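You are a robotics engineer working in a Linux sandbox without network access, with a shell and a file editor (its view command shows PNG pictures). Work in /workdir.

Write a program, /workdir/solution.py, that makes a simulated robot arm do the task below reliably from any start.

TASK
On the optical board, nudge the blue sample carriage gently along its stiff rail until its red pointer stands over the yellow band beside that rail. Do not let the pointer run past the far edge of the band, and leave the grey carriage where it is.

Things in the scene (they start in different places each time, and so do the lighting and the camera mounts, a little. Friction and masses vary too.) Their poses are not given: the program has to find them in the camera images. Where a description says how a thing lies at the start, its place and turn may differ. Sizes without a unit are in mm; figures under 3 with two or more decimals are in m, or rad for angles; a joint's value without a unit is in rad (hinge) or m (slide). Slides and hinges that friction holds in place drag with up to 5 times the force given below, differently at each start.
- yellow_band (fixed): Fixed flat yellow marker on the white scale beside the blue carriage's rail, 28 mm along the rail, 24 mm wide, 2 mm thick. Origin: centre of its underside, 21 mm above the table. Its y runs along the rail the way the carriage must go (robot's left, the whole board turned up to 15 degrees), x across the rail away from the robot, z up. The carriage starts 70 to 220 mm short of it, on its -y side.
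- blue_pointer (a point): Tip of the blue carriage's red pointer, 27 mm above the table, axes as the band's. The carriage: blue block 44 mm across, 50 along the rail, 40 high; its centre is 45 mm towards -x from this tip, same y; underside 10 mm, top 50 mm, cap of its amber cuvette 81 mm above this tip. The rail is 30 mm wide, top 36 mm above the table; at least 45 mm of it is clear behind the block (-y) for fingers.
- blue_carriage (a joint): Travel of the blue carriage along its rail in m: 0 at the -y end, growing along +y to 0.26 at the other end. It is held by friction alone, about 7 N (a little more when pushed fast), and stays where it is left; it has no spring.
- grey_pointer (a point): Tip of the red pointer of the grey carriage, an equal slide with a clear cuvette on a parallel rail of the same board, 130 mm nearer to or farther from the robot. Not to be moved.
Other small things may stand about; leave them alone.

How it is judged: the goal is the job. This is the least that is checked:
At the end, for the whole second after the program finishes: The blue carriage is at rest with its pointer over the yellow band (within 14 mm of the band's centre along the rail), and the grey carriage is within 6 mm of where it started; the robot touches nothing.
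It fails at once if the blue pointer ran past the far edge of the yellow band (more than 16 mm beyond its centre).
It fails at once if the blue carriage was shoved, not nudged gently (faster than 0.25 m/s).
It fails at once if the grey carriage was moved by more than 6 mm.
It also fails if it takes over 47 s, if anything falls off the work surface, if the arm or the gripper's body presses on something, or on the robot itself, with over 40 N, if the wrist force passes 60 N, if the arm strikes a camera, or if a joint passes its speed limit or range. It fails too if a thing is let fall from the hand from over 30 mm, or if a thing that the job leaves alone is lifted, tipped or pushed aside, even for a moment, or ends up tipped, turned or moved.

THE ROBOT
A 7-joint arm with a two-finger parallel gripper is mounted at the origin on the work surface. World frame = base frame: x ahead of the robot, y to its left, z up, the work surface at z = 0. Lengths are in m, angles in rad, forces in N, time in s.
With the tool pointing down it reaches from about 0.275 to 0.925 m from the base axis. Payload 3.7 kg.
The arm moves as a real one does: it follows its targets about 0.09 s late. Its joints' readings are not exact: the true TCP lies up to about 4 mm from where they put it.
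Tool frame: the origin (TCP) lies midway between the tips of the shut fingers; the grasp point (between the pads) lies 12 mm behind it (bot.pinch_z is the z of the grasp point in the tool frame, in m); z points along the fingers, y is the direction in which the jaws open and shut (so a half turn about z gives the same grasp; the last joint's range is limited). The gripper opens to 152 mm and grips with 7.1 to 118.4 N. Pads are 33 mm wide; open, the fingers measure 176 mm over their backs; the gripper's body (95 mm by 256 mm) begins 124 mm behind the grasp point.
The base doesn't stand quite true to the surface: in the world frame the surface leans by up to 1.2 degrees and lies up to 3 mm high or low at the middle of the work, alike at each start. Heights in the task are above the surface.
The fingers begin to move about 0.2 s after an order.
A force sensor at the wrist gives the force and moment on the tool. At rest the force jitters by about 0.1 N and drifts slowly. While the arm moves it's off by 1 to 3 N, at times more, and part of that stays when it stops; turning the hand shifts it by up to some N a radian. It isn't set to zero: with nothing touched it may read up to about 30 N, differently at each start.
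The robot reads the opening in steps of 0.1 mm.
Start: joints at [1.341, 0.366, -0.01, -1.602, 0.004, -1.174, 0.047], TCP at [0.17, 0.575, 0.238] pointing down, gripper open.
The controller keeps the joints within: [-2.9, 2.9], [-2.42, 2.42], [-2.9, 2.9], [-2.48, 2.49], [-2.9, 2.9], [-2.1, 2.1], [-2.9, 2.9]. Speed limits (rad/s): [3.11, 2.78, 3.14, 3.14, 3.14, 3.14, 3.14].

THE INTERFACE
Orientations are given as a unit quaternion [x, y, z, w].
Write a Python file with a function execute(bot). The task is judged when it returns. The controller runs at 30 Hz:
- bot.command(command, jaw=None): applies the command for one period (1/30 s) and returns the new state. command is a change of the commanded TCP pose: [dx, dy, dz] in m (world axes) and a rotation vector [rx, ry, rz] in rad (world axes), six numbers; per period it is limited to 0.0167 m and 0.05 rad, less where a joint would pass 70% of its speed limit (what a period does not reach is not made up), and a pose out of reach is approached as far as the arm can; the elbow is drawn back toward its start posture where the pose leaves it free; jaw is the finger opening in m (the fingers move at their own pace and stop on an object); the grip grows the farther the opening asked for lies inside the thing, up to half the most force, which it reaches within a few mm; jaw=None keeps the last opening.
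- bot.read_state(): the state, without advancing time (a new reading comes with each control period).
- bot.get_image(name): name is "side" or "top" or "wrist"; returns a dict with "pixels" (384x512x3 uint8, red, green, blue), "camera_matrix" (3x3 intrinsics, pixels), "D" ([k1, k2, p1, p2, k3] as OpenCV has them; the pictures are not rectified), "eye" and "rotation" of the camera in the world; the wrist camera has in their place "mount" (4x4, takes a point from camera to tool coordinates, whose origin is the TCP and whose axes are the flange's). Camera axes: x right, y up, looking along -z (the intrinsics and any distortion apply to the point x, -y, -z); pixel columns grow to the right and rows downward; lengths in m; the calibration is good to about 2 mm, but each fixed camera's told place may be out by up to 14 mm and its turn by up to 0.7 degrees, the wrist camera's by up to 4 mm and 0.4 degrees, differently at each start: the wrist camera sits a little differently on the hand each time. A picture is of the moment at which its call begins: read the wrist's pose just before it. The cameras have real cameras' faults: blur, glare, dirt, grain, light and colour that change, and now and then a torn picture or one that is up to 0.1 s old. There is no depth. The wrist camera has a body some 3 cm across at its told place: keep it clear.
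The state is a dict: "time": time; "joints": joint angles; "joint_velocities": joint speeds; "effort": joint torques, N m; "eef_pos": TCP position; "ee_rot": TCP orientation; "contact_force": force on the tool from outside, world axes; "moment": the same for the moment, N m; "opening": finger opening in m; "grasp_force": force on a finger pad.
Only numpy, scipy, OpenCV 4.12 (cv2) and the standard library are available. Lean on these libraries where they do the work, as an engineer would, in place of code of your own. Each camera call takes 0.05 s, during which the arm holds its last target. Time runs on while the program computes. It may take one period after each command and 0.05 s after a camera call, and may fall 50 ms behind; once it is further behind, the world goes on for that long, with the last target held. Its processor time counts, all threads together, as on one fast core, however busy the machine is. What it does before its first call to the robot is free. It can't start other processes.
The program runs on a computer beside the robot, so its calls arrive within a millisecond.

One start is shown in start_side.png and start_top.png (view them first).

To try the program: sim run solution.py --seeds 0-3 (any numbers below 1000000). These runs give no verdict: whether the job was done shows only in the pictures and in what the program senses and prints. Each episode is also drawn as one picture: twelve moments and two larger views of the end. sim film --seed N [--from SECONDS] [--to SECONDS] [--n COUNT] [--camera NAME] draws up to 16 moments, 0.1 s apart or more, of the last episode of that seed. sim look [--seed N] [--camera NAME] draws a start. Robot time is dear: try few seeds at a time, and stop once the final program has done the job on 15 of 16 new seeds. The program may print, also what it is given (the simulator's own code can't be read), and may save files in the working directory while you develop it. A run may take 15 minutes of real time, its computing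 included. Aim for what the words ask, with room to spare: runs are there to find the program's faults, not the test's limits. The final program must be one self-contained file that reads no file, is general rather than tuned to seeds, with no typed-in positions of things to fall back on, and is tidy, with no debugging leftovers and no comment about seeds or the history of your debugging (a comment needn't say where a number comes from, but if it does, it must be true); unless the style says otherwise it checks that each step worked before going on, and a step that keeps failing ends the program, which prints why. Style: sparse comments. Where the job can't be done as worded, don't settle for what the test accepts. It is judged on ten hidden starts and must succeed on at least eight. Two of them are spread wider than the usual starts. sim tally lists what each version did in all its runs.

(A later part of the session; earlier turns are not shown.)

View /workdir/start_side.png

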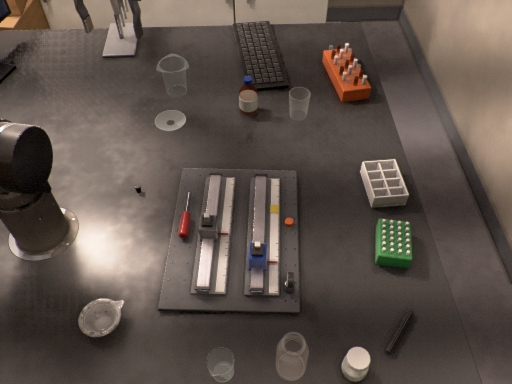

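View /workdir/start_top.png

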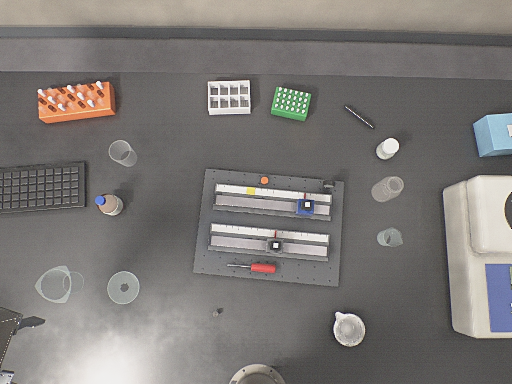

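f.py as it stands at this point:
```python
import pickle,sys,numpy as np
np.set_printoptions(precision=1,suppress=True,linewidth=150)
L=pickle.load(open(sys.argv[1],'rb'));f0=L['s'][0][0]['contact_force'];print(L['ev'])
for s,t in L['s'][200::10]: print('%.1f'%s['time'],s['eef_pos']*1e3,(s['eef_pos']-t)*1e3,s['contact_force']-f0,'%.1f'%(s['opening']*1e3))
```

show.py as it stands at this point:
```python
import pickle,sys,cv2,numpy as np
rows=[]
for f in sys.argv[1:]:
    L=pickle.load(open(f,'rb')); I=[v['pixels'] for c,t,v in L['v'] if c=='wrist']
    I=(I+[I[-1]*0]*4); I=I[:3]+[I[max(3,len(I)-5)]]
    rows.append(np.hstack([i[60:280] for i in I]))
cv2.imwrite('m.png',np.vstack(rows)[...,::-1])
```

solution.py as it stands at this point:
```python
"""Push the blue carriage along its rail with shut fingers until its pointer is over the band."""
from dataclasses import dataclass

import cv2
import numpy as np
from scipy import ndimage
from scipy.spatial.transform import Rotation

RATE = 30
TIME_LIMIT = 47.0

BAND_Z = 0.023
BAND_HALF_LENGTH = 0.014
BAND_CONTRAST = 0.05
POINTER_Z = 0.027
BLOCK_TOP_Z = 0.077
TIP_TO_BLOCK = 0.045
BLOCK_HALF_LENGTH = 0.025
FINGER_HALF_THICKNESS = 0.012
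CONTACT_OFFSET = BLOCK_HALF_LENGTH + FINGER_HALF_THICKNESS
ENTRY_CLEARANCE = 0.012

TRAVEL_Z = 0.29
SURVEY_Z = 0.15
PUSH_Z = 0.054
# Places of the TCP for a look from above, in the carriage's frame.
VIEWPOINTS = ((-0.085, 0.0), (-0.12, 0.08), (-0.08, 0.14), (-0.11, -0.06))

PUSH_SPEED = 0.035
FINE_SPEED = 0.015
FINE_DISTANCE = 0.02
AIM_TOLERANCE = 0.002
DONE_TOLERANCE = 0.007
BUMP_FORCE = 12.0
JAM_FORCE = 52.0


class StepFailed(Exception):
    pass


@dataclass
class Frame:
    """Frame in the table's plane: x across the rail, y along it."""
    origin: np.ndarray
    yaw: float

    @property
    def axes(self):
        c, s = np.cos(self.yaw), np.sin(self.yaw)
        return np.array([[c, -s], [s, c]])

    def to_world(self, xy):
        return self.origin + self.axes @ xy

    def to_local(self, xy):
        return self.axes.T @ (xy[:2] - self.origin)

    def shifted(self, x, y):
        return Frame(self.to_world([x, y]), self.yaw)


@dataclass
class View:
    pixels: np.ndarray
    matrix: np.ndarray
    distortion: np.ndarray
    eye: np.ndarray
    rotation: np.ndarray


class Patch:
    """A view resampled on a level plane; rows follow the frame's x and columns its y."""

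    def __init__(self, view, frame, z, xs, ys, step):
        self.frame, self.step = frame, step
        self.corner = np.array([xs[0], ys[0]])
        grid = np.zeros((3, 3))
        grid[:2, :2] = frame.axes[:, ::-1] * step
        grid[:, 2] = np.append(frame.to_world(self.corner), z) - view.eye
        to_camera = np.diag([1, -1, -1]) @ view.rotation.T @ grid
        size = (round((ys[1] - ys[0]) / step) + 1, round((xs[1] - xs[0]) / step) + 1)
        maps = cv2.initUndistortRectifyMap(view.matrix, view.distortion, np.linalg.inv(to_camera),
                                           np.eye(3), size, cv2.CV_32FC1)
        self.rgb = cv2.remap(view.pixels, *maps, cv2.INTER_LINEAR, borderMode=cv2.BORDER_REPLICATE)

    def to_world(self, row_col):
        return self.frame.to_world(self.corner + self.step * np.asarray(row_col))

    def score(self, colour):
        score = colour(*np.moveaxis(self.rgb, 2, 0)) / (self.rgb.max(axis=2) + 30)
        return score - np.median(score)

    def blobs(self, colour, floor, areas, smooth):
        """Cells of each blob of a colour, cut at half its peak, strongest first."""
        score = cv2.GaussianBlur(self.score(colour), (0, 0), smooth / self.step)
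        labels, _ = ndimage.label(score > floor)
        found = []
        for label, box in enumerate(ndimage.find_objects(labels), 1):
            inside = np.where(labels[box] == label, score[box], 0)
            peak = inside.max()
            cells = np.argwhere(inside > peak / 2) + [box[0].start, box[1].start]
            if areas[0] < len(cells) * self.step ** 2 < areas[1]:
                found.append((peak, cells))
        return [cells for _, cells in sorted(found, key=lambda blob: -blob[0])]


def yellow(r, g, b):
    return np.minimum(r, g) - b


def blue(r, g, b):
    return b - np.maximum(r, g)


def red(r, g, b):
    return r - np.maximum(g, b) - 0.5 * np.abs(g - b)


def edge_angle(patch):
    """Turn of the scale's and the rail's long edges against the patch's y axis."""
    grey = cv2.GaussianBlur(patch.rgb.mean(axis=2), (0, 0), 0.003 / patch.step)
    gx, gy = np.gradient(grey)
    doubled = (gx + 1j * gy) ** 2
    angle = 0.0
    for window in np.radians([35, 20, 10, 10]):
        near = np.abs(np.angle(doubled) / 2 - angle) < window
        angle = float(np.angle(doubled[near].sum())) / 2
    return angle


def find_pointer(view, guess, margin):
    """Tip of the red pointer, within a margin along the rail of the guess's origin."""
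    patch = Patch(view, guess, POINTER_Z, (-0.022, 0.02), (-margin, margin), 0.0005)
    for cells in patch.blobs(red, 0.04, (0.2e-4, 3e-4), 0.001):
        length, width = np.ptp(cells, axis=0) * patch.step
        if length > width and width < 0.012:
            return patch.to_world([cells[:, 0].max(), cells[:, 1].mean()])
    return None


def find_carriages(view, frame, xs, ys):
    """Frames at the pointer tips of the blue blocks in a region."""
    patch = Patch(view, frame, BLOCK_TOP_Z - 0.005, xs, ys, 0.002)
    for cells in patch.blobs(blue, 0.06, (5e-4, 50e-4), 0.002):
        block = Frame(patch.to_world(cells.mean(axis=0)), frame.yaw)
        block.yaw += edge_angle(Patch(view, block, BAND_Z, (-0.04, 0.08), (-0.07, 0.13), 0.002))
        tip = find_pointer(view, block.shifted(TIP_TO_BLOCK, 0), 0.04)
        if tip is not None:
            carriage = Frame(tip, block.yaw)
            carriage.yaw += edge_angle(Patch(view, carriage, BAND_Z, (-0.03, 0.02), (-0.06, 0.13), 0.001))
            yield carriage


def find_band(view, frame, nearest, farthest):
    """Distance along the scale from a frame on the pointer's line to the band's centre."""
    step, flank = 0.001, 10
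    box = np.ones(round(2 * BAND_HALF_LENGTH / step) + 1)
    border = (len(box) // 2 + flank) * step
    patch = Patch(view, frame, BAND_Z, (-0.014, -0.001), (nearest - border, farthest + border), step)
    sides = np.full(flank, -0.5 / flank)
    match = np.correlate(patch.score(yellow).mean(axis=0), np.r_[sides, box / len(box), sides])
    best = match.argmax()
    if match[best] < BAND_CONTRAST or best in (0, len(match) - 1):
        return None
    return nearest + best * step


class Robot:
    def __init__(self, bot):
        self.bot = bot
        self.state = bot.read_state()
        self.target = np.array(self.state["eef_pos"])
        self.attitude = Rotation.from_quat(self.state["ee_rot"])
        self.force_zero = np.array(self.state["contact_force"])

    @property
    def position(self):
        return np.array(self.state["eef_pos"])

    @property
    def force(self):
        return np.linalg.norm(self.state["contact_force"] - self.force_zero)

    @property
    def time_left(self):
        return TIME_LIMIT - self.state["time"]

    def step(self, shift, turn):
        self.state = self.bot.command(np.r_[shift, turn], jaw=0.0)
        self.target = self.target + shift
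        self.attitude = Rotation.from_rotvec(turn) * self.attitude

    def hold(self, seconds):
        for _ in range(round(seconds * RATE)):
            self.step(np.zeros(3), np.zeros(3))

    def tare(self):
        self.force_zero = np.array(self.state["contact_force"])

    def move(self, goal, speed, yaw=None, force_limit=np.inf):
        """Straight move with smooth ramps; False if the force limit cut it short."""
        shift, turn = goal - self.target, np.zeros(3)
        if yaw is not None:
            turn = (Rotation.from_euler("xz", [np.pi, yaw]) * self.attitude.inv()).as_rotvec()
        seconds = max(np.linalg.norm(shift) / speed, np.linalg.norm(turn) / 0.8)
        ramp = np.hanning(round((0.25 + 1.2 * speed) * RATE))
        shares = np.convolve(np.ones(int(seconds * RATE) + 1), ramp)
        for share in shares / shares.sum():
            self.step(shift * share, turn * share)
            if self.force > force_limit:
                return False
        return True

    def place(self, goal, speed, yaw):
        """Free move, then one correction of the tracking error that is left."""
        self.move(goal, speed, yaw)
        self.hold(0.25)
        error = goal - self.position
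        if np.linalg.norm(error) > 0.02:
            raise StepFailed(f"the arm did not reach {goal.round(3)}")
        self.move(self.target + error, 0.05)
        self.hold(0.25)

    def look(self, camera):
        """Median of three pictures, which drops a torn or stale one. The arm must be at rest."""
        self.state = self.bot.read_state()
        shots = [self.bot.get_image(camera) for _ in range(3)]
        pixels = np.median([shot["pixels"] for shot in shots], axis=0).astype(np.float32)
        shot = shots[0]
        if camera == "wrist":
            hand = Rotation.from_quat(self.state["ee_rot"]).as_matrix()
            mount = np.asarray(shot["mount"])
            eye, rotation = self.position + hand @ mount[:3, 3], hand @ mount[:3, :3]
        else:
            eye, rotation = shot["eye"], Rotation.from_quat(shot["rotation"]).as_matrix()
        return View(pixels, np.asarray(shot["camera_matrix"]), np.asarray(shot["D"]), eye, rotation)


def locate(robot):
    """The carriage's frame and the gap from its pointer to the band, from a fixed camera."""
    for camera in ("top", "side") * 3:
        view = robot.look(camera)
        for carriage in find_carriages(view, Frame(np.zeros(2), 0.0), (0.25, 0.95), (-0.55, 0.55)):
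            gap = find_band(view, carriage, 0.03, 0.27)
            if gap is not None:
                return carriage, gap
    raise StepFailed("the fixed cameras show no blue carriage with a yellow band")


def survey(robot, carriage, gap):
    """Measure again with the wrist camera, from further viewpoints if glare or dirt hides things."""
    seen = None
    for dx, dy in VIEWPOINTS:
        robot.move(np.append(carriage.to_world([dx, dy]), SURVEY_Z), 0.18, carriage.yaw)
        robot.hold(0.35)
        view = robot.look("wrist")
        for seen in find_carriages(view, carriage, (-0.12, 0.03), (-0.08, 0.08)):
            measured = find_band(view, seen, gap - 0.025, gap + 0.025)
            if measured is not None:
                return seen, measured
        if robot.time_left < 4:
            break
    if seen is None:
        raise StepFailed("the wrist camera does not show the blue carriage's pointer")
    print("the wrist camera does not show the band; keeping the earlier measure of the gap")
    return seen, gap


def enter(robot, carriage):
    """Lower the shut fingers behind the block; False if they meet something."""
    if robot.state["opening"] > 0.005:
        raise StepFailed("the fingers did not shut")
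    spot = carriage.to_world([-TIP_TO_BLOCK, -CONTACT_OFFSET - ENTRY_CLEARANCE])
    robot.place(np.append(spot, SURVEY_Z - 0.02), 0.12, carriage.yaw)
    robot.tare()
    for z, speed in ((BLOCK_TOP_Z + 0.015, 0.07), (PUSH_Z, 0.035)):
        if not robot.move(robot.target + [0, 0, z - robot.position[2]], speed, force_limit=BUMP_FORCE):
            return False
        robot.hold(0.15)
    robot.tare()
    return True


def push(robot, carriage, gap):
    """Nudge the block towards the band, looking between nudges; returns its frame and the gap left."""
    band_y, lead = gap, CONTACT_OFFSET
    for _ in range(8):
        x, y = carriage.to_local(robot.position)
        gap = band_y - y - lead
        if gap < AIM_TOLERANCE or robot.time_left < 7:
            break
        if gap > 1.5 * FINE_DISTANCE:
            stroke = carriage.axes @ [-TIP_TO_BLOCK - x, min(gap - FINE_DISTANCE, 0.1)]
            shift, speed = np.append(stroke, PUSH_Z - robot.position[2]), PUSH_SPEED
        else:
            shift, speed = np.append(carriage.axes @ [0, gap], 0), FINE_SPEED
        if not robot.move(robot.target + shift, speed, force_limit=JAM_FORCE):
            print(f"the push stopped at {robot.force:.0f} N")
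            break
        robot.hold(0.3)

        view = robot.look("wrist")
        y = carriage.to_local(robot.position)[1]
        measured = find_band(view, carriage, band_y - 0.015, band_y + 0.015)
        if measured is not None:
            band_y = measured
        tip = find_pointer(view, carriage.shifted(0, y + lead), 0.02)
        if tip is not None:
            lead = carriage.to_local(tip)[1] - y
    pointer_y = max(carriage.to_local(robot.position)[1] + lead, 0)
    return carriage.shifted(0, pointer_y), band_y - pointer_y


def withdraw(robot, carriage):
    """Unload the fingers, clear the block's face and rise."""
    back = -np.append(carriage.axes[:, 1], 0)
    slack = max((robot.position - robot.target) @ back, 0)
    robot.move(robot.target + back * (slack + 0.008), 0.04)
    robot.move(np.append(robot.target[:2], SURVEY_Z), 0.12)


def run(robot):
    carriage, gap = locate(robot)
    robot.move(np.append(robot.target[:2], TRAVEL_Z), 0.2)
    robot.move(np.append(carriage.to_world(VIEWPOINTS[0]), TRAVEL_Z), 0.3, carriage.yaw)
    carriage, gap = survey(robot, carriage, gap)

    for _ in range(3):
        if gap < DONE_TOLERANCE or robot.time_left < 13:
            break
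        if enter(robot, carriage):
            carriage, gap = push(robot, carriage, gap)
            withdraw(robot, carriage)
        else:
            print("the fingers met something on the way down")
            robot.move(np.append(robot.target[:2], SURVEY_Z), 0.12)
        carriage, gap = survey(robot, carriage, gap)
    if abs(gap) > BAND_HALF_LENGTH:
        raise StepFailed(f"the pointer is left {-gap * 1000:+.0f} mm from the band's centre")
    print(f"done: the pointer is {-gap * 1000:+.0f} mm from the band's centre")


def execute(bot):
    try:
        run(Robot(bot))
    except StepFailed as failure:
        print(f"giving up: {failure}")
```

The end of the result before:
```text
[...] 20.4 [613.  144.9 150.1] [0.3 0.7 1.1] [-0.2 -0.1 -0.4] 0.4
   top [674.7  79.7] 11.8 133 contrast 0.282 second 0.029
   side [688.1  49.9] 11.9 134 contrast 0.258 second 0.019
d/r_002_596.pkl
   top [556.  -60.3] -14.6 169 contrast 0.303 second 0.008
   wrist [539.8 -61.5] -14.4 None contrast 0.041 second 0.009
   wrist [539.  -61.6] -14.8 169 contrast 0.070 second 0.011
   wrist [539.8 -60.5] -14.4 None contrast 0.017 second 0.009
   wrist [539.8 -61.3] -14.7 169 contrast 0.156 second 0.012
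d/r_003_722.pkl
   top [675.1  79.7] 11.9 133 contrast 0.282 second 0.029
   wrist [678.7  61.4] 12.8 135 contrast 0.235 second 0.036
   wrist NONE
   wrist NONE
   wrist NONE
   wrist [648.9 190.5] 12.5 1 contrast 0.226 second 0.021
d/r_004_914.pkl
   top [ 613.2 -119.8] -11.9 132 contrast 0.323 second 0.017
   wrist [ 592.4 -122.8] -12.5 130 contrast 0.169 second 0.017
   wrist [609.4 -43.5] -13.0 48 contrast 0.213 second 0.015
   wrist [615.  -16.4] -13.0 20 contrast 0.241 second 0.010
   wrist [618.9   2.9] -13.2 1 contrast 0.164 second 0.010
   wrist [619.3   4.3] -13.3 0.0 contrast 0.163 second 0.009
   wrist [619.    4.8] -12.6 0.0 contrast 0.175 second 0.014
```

```bash
cd /workdir; python3 - <<'E'
s=open('solution.py').read()
def rep(a,b):
    global s
    assert s.count(a)==1,a
    s=s.replace(a,b)
rep('''    @property
    def force(self):
        return np.linalg.norm(self.state["contact_force"] - self.force_zero)
''','''    @property
    def force(self):
        return self.state["contact_force"] - self.force_zero
''')
rep('''force_limit=np.inf):
        """Straight move with smooth ramps; False if the force limit cut it short."""
''','''force_limit=np.inf, yielding=False):
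        """Straight move with smooth ramps; False if the force limit cut it short.

        A yielding move gives way to forces across its path, so that it loads only the way it goes.
        """
''')
rep('''        for share in shares / shares.sum():
            self.step(shift * share, turn * share)
            if self.force > force_limit:
''','''        given = np.zeros(3)
        for share in shares / shares.sum():
            give = np.zeros(3)
            if yielding:
                across = self.force - shift * (self.force @ shift) / (shift @ shift)
                give = np.clip(given + across * YIELD_RATE / RATE, -YIELD_MAX, YIELD_MAX) - given
                given += give
            self.step(shift * share + give, turn * share)
            if np.linalg.norm(self.force) > force_limit:
''')
rep("JAM_FORCE = 52.0\n","JAM_FORCE = 52.0\nYIELD_RATE = 0.0005  # m/s per N\nYIELD_MAX = 0.008\n")
a=s.index("        if gap > 1.5 * FINE_DISTANCE:"); b=s.index("            break\n        robot.hold(0.3)")
s=s[:a]+'''        if abs(x + TIP_TO_BLOCK) > 0.018 or abs(robot.position[2] - PUSH_Z) > 0.011:
            print("the fingers strayed from the block's face")
            break
        if gap > 1.5 * FINE_DISTANCE:
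            stroke, speed = min(gap - FINE_DISTANCE, 0.1), PUSH_SPEED
        else:
            stroke, speed = gap, FINE_SPEED
        goal = robot.target + np.append(carriage.axes @ [0, stroke], 0)
        if not robot.move(goal, speed, force_limit=JAM_FORCE, yielding=True):
            print(f"the push stopped at {np.linalg.norm(robot.force):.0f} N")
'''+s[b:]
open('solution.py','w').write(s)
h=open('hook.txt').read()
a=h.index("        if name=='find_pointer'"); b=h.index("        return r\n")
h=h[:a]+'''        t=_LOG['ev'][-1][1]
        if name=='find_pointer' and a[2]<.03: print('  ptr t=%.1f'%t, None if r is None else (a[1].to_local(r)*1000).round(1))
        elif name=='find_band' and (r is None or t==0): print('  band t=%.1f'%t,r)
        elif name in('locate','survey','push'): print(' ',name,'t=%.1f'%t,(r[0].origin*1e3).round(),'yaw %.1f gap %.1f'%(np.degrees(r[0].yaw),r[1]*1e3))
'''+h[b:]
h=h.replace("'find_layout',","'locate','survey',")
open('hook.txt','w').write(h)
E
cat solution.py hook.txt > dev.py; sim run dev.py --seeds 0,3,4,5 || sim run dev.py --seeds 3-5
```

```text
seed 0: ran (22.13 s)
  peaks (forces smoothed over 0.04 s; joint_speed as a share of its limit): {'wrist_N': 17.62, 'joint_speed': 0.21}
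  printed:
      band t=0.0 0.169
      locate t=0.0 [556. -60.] yaw -14.6 gap 169.0
      survey t=5.3 [539. -61.] yaw -14.7 gap 169.0
      band t=13.1 None
      ptr t=13.1 [ 0.5 -0.2]
      ptr t=15.8 [-1.  0.]
      ptr t=17.6 [-1.5  0.1]
      push t=17.6 [581.  98.] yaw -14.7 gap 0.2
      survey t=20.7 [578.  99.] yaw -15.1 gap 1.2
    done: the pointer is -1 mm from the band's centre
    /workdir/d/r_007_596.pkl
seed 3: ran (22.37 s)
  peaks (forces smoothed over 0.04 s; joint_speed as a share of its limit): {'wrist_N': 16.44, 'joint_speed': 0.21}
  printed:
      band t=0.0 0.164
      locate t=0.0 [ 629. -125.] yaw 2.0 gap 164.0
      survey t=5.7 [ 622. -116.] yaw 1.6 gap 164.0
      ptr t=13.5 [-0.5  0.6]
      ptr t=15.9 [-1.   0.5]
      ptr t=17.9 [-1.5 -0.4]
      push t=17.9 [617.  45.] yaw 1.6 gap 0.8
      survey t=20.9 [615.  45.] yaw 2.0 gap 0.8
    done: the pointer is -1 mm from the band's centre
    /workdir/d/r_005_331.pkl
seed 4: ran (22.87 s)
  peaks (forces smoothed over 0.04 s; joint_speed as a share of its limit): {'wrist_N': 18.27, 'joint_speed': 0.21}
  printed:
      band t=0.0 0.17
      locate t=0.0 [ 626. -119.] yaw -12.8 gap 170.0
      survey t=5.6 [ 634. -123.] yaw -12.5 gap 170.0
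      ptr t=13.6 [-0.  -0.8]
      ptr t=16.2 [-0.   0.2]
      ptr t=18.4 [-0.5 -0.1]
      push t=18.4 [670.  43.] yaw -12.5 gap 0.5
      survey t=21.4 [669.  44.] yaw -12.4 gap 0.5
    done: the pointer is -0 mm from the band's centre
    /workdir/d/r_008_762.pkl
seed 5: ran (22.83 s)
  peaks (forces smoothed over 0.04 s; joint_speed as a share of its limit): {'wrist_N': 18.78, 'joint_speed': 0.21}
  printed:
      band t=0.0 0.184
      locate t=0.0 [537. -39.] yaw -6.5 gap 184.0
      survey t=5.2 [538. -42.] yaw -6.8 gap 185.0
      ptr t=13.2 [ 0.5 -1.3]
      ptr t=16.3 [-0.   0.2]
      ptr t=18.3 [-0.5 -0.2]
      push t=18.3 [560. 140.] yaw -6.8 gap 1.5
      survey t=21.4 [558. 140.] yaw -7.7 gap 1.5
    done: the pointer is -2 mm from the band's centre
    /workdir/d/r_006_946.pkl
seed 0 drawn, picture: /workdir/pics/film_9_0.png
seed 3 drawn, picture: /workdir/pics/film_9_3.png
seed 4 drawn, picture: /workdir/pics/film_9_4.png
seed 5 drawn, picture: /workdir/pics/film_9_5.png
4 run
```

```bash
cd /workdir; python3 f.py d/r_006* | sed -n 8,45p; python3 f.py d/r_007* | sed -n 8,40p;  python3 show.py d/r_00[5-8]*; sim film --seed 5 --from 8 --to 20 --n 12 --camera wrist
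```

View /workdir/m.png

View /workdir/pics/film_9_5.png

```text
9.0 [487.2 -87.6  73.8] [0.3 0.7 3.6] [ 0.1 -0.6  0.2] 0.4
9.3 [487.2 -87.8  62.2] [0.2 0.6 3.5] [0.9 0.2 0.8] 0.4
9.7 [486.9 -87.6  54.3] [-0.   0.7  0.3] [ 0.6 -0.4  0.7] 0.4
10.0 [486.7 -86.7  53.7] [-0.7 -3.  -0.3] [ 0.4 -0.3  0.2] 0.4
10.3 [487.5 -76.5  52.9] [-1.3 -4.4 -1. ] [ 0.2 -0.2  0.7] 0.4
10.7 [488.6 -66.6  53. ] [-1.5 -6.1 -1.1] [  0.3 -12.1  -7.6] 0.4
11.0 [489.8 -55.4  53. ] [-1.5 -6.4 -1. ] [ -1.2 -12.6   0.2] 0.4
11.3 [491.1 -43.9  53.2] [-1.4 -6.4 -1. ] [ -1.9 -13.    2.2] 0.4
11.7 [492.4 -32.3  53.3] [-1.3 -6.5 -1.1] [ -1.4 -12.3   2.6] 0.4
12.0 [493.6 -21.   53.4] [-1.5 -6.6 -1.3] [  2.9 -13.4   4.1] 0.4
12.3 [494.7 -10.   53.5] [-3.  -7.1 -2.3] [  9.5 -13.7  10.3] 0.4
12.7 [496.    1.5  53.8] [-4.  -6.9 -2.4] [  3.5 -14.2  -5.8] 0.4
13.0 [496.8   7.5  53.9] [-3.9 -3.3 -1.5] [  2.4 -12.6  -7.1] 0.4
13.5 [496.8   7.7  53.9] [-4.3 -4.4 -1.1] [  1.3 -11.9  -4.9] 0.4
13.8 [497.8  16.7  54. ] [-4.9 -6.6  0.4] [  1.  -12.9 -12.7] 0.4
14.2 [499.1  28.   54.1] [-4.8 -6.9  1.3] [ -4.  -12.7   3.1] 0.4
14.5 [500.4  39.4  54.3] [-4.6 -7.   1.4] [ -2.5 -12.9   2.1] 0.4
14.8 [501.7  50.9  54.4] [-4.5 -7.1  1.4] [ -2.4 -13.4   1.1] 0.4
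15.2 [502.9  62.3  54.6] [-4.4 -7.2  1.4] [ -1.8 -12.4   1.1] 0.4
15.5 [504.2  73.7  54.7] [-4.3 -7.3  1.5] [ -2.3 -12.4   1.6] 0.4
15.8 [505.5  85.1  54.9] [-4.2 -7.4  1.5] [ -1.2 -13.2   1.5] 0.4
16.1 [506.2  90.9  55. ] [-3.7 -4.   1.4] [ -1.1 -12.4   0.8] 0.4
16.6 [506.1  90.9  54.9] [-3.8 -4.7  1.3] [ -1.2 -12.4   1.2] 0.4
17.0 [506.5  94.5  54.9] [-4.  -6.   1.5] [ -1.2 -12.9   5.5] 0.4
17.3 [507.1  99.7  55. ] [-4.  -5.7  1.4] [ -0.9 -12.7   2. ] 0.4
17.6 [507.6 104.5  55.1] [-3.9 -5.8  1.4] [ -1.5 -12.6   0.7] 0.4
18.0 [508.2 109.2  55.2] [-3.8 -5.2  1.5] [ -1.1 -12.3   1.1] 0.4
18.3 [508.3 110.1  55.2] [-3.7 -4.4  1.4] [ -1.  -12.5   1.1] 0.4
18.8 [508.3 110.1  55.2] [-2.9  2.   1.5] [ -0.2 -12.4   0.9] 0.4
19.1 [509.8 104.2  55.1] [-0.6  2.4  1.4] [ 0.4 -0.4 -0.4] 0.4
19.4 [507.  102.   60.6] [ -3.4   0.2 -14.3] [-0.2 -0.4 -0.5] 0.4
19.8 [510.4 103.8 104.3] [-0.   2.  -9.1] [ 1.4  1.5 -0.6] 0.4
20.1 [511.1 100.9 142.5] [ 0.7 -0.8 -5.3] [-0.5 -1.3  1. ] 0.4
20.4 [511.  102.1 151.5] [ 1.8 -1.5  1.5] [ 0.2 -0.7 -0.1] 0.4
20.8 [491.4 127.7 152.3] [  9.1 -13.2   2.3] [ 0.  -1.2 -1.9] 0.4
21.1 [476.2 150.7 151.7] [0.5 0.7 1.7] [ 0.8 -0.5  0. ] 0.4
9.0 [483.3 -98.   72.7] [0.3 1.  3.6] [ 0.1 -1.5  0.6] 0.4
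9.3 [483.3 -98.2  61.1] [0.3 0.8 3.5] [ 0.8 -0.7 -0.2] 0.4
9.7 [483.  -98.5  54.3] [-0.   0.5  0.3] [ 0.1 -1.3  0.1] 0.4
10.0 [483.2 -97.6  54. ] [-1.3 -4.3 -0.1] [ 0.3 -0.9 -0.1] 0.4
10.3 [485.8 -86.1  53.7] [-1.6 -4.  -0.3] [ 0.8 -1.1 -0.5] 0.4
10.7 [487.9 -77.4  53.8] [-2.8 -6.5  0.4] [  1.  -14.3   2.2] 0.4
11.0 [490.3 -66.8  53.8] [-4.3 -6.9 -0.8] [  6.5 -15.5   6.5] 0.4
11.3 [493.3 -55.5  54. ] [-4.9 -6.6 -1. ] [ -2.3 -13.6  -2. ] 0.4
11.7 [496.2 -44.1  54.1] [-5.3 -6.4  0.5] [ -3.  -13.5   2.1] 0.4
12.0 [498.9 -33.1  54.3] [-5.5 -6.6  0.3] [ -2.8 -13.5  -0. ] 0.4
12.3 [501.7 -21.9  54.4] [-5.6 -6.8  0.2] [ -3.3 -12.3   1.4] 0.4
12.7 [504.5 -10.7  54.5] [-5.5 -6.6  0.2] [ -3.8 -13.2   0.5] 0.4
13.0 [505.7  -6.2  54.6] [-4.7 -3.5  0.1] [ -3.  -12.5   1.7] 0.4
13.5 [505.7  -5.9  54.6] [-5.2 -5.5 -0.3] [ -2.1 -11.6   2.5] 0.4
13.8 [508.1   3.7  54.7] [-5.7 -7.1  0.2] [ -4.5 -13.3   4.5] 0.4
14.2 [510.9  15.   54.9] [-5.7 -7.2  0.1] [ -3.5 -11.9   0.6] 0.4
14.5 [513.7  26.1  55. ] [-5.8 -7.3  0.1] [ -3.6 -12.7   1.3] 0.4
14.8 [516.5  37.3  55.1] [-5.8 -7.4  0.1] [ -3.8 -12.6   1.6] 0.4
15.2 [519.3  48.5  55.2] [-5.8 -7.6  0. ] [ -4.5 -12.4   1. ] 0.4
15.5 [521.8  58.2  55.3] [-5.  -4.6 -0. ] [ -3.8 -12.1   1.8] 0.4
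16.0 [521.9  58.7  55.3] [-4.9 -4.1 -0.1] [ -3.3 -12.4   1.3] 0.4
16.3 [522.3  60.2  55.5] [-5.4 -6.3  0.2] [ -1.1 -13.6  -8.5] 0.4
16.6 [523.6  65.6  55.4] [-5.3 -5.7 -0. ] [ -2.5 -12.6  -0.9] 0.4
17.0 [524.8  70.1  55.5] [-5.4 -6.  -0. ] [ -3.4 -13.2   0.2] 0.4
17.3 [525.9  74.4  55.5] [-5.  -4.8 -0.1] [ -3.4 -12.4   0.3] 0.4
17.8 [525.9  74.7  55.5] [-4.9 -4.5 -0. ] [ -3.  -12.7   0.5] 0.4
18.1 [526.   74.6  55.5] [-2.7  3.8 -0.1] [-2.9 -4.9  0. ] 0.4
18.4 [527.3  67.7  55.5] [-0.2  1.7 -0.2] [ 0.  -1.   0.1] 0.4
18.8 [523.1  66.4  67.6] [ -4.3   0.3 -13.5] [-0.6 -0.5 -0. ] 0.4
19.1 [527.2  68.1 111.3] [-0.2  2.1 -9.1] [-0.7 -1.2  1. ] 0.4
19.4 [528.3  65.  147.9] [ 0.9 -1.1 -1.8] [-0.3 -0.2  1.2] 0.4
19.8 [527.8  67.1 151.5] [ 3.6 -4.9  1.5] [ 0.8 -1.5 -0.1] 0.4
20.1 [507.9 102.9 152.4] [  5.9 -11.1   2.4] [ 0.7 -1.1 -0.1] 0.4
picture: /workdir/pics/part_0_5.png
```

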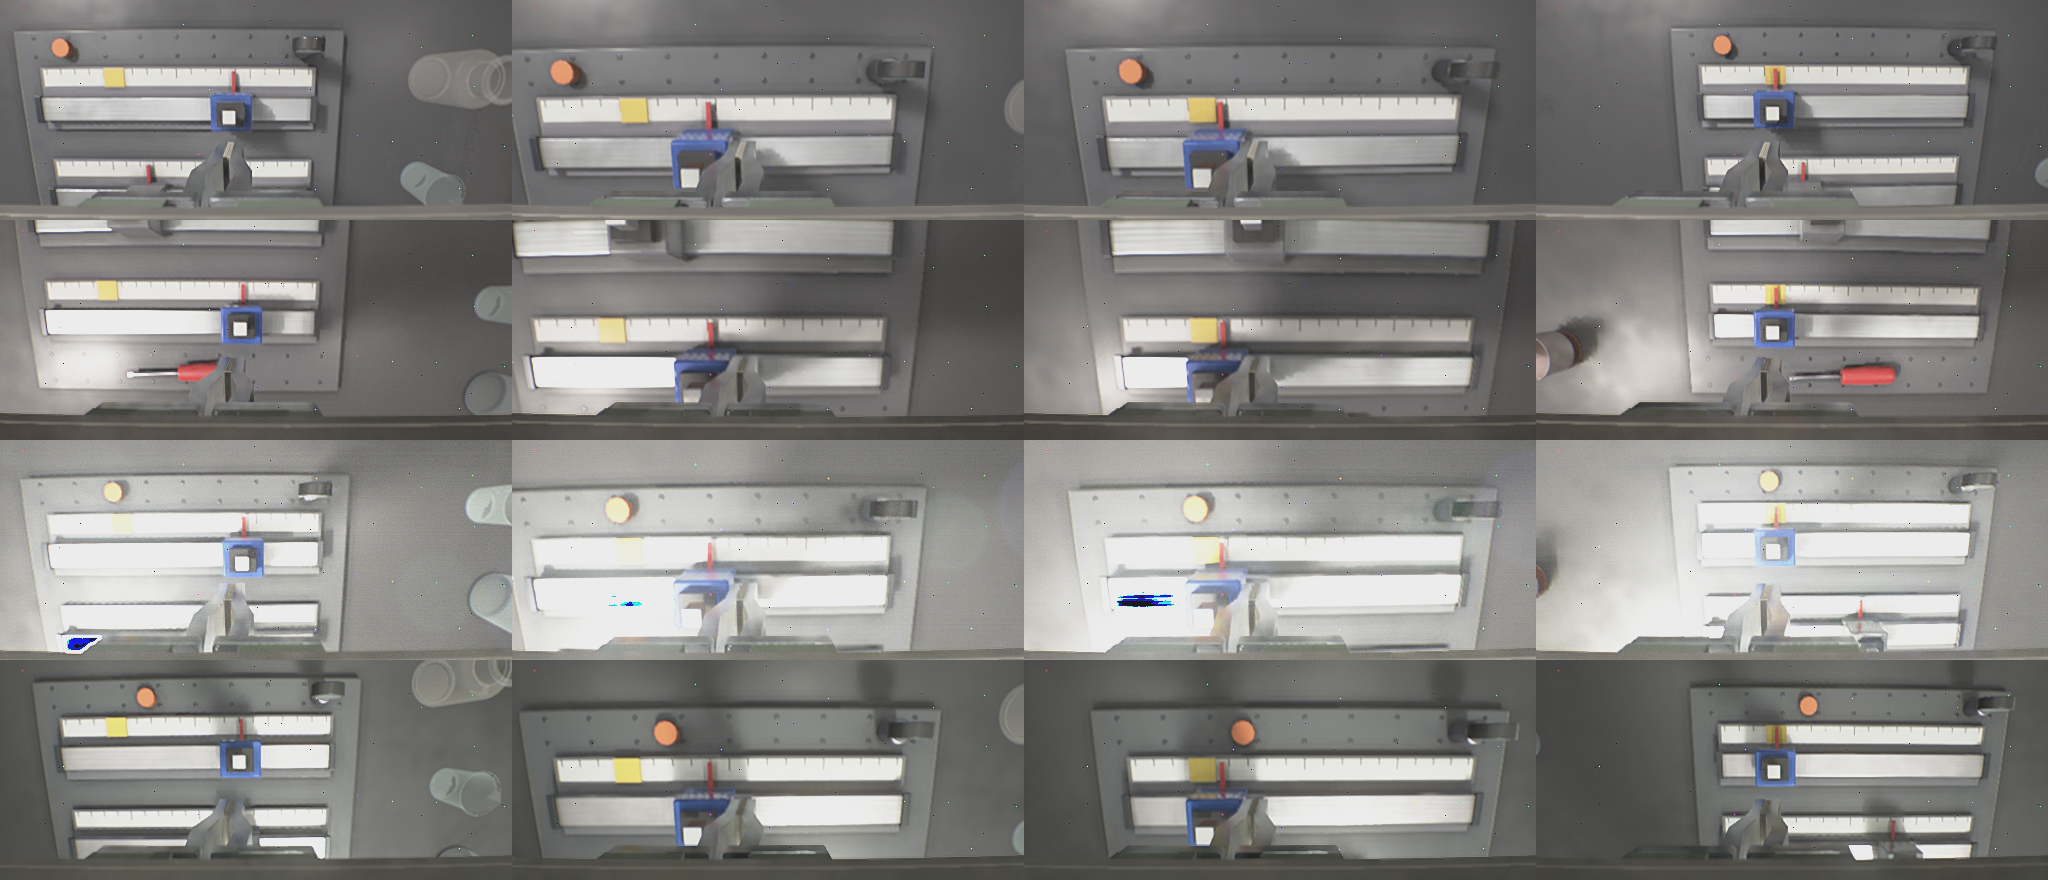

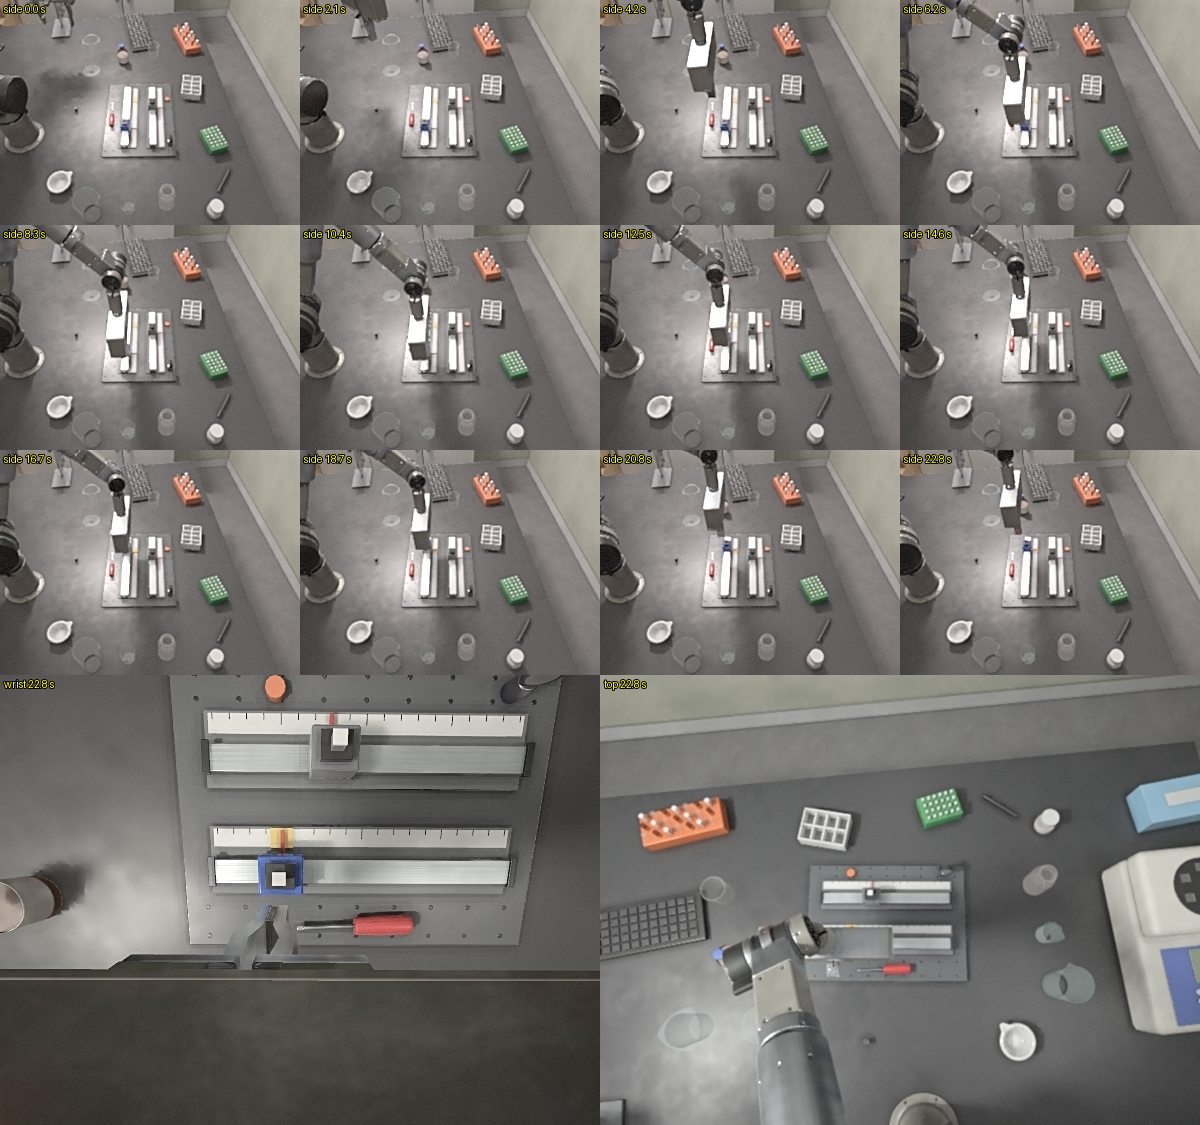

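```bash
cd /workdir; python3 - <<'E'
s=open('solution.py').read()
def rep(a,b,n=1):
    global s
    assert s.count(a)==n,a
    s=s.replace(a,b)
rep("VIEWPOINTS = ((-0.085, 0.0), (-0.12, 0.08), (-0.08, 0.14), (-0.11, -0.06))","VIEWPOINTS = ((-0.085, 0.0, SURVEY_Z), (-0.12, 0.08, 0.2), (-0.07, 0.15, 0.22), (-0.11, -0.06, 0.22))")
rep("for dx, dy in VIEWPOINTS:","for x, y, z in VIEWPOINTS:")
rep("carriage.to_world([dx, dy]), SURVEY_Z)","carriage.to_world([x, y]), z)")
rep("to_world(VIEWPOINTS[0])","to_world(VIEWPOINTS[0][:2])")
rep("JAM_FORCE = 52.0","JAM_FORCE = 46.0")
rep("TIME_LIMIT = 47.0","TIME_BUDGET = 45.0");rep("TIME_LIMIT","TIME_BUDGET")
rep("time_left < 7","time_left < 8");rep("time_left < 13","time_left < 14")
rep("nearest, farthest):","nearest, farthest, contrast=BAND_CONTRAST):")
rep("< BAND_CONTRAST or","< contrast or")
rep('''    for camera in ("top", "side") * 3:
        view = robot.look(camera)
        for carriage in find_carriages(view, Frame(np.zeros(2), 0.0), (0.25, 0.95), (-0.55, 0.55)):
            gap = find_band(view, carriage, 0.03, 0.27)
''','''    for strictness, camera in product((3, 2, 1), ("top", "side")):
        view = robot.look(camera)
        for carriage in find_carriages(view, Frame(np.zeros(2), 0.0), (0.25, 0.95), (-0.55, 0.55)):
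            gap = find_band(view, carriage, 0.03, 0.27, strictness * BAND_CONTRAST)
''')
rep("from dataclasses import dataclass\n","from dataclasses import dataclass\nfrom itertools import product\n")
rep(":+.0f}",":+.1f}",2)
open('solution.py','w').write(s)
E
(sed 's/("top", "side"))/("side", "top"))/' solution.py; cat hook.txt; cat <<'E'
_fb=find_band
def find_band(v,f,a,b,*c): return _fb(v,f,a,b,*c) if c else None
E
) > dev.py; sim run dev.py --seeds 6-7
```

```text
seed 6: ran (33.97 s)
  peaks (forces smoothed over 0.04 s; joint_speed as a share of its limit): {'wrist_N': 16.67, 'joint_speed': 0.22}
  printed:
      band t=0.0 0.195
      locate t=0.0 [ 633. -217.] yaw -3.9 gap 195.0
    the wrist camera does not show the band; keeping the earlier measure of the gap
      survey t=11.0 [ 620. -227.] yaw -4.3 gap 195.0
      ptr t=19.2 [-0.5 -0.5]
      ptr t=22.5 [-2.   0.3]
      ptr t=24.6 [-2.5  0. ]
      push t=24.6 [635. -33.] yaw -4.3 gap 0.2
    the wrist camera does not show the band; keeping the earlier measure of the gap
      survey t=32.5 [632. -32.] yaw -4.4 gap 0.2
    done: the pointer is -0.2 mm from the band's centre
    /workdir/d/r_009_417.pkl
seed 7: ran (31.63 s)
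  peaks (forces smoothed over 0.04 s; joint_speed as a share of its limit): {'wrist_N': 17.52, 'joint_speed': 0.2}
  printed:
      band t=0.0 0.136
      locate t=0.0 [551. -13.] yaw -7.7 gap 136.0
    the wrist camera does not show the band; keeping the earlier measure of the gap
      survey t=10.2 [555. -21.] yaw -8.7 gap 136.0
      ptr t=18.4 [1.  1.3]
      ptr t=20.1 [1.  0.1]
      ptr t=22.1 [1. 0.]
      push t=22.1 [575. 113.] yaw -8.7 gap 0.4
    the wrist camera does not show the band; keeping the earlier measure of the gap
      survey t=30.2 [575. 113.] yaw -8.2 gap 0.4
    done: the pointer is -0.4 mm from the band's centre
    /workdir/d/r_010_311.pkl
seed 6 drawn, picture: /workdir/pics/film_11_6.png
seed 7 drawn, picture: /workdir/pics/film_11_7.png
2 run
```

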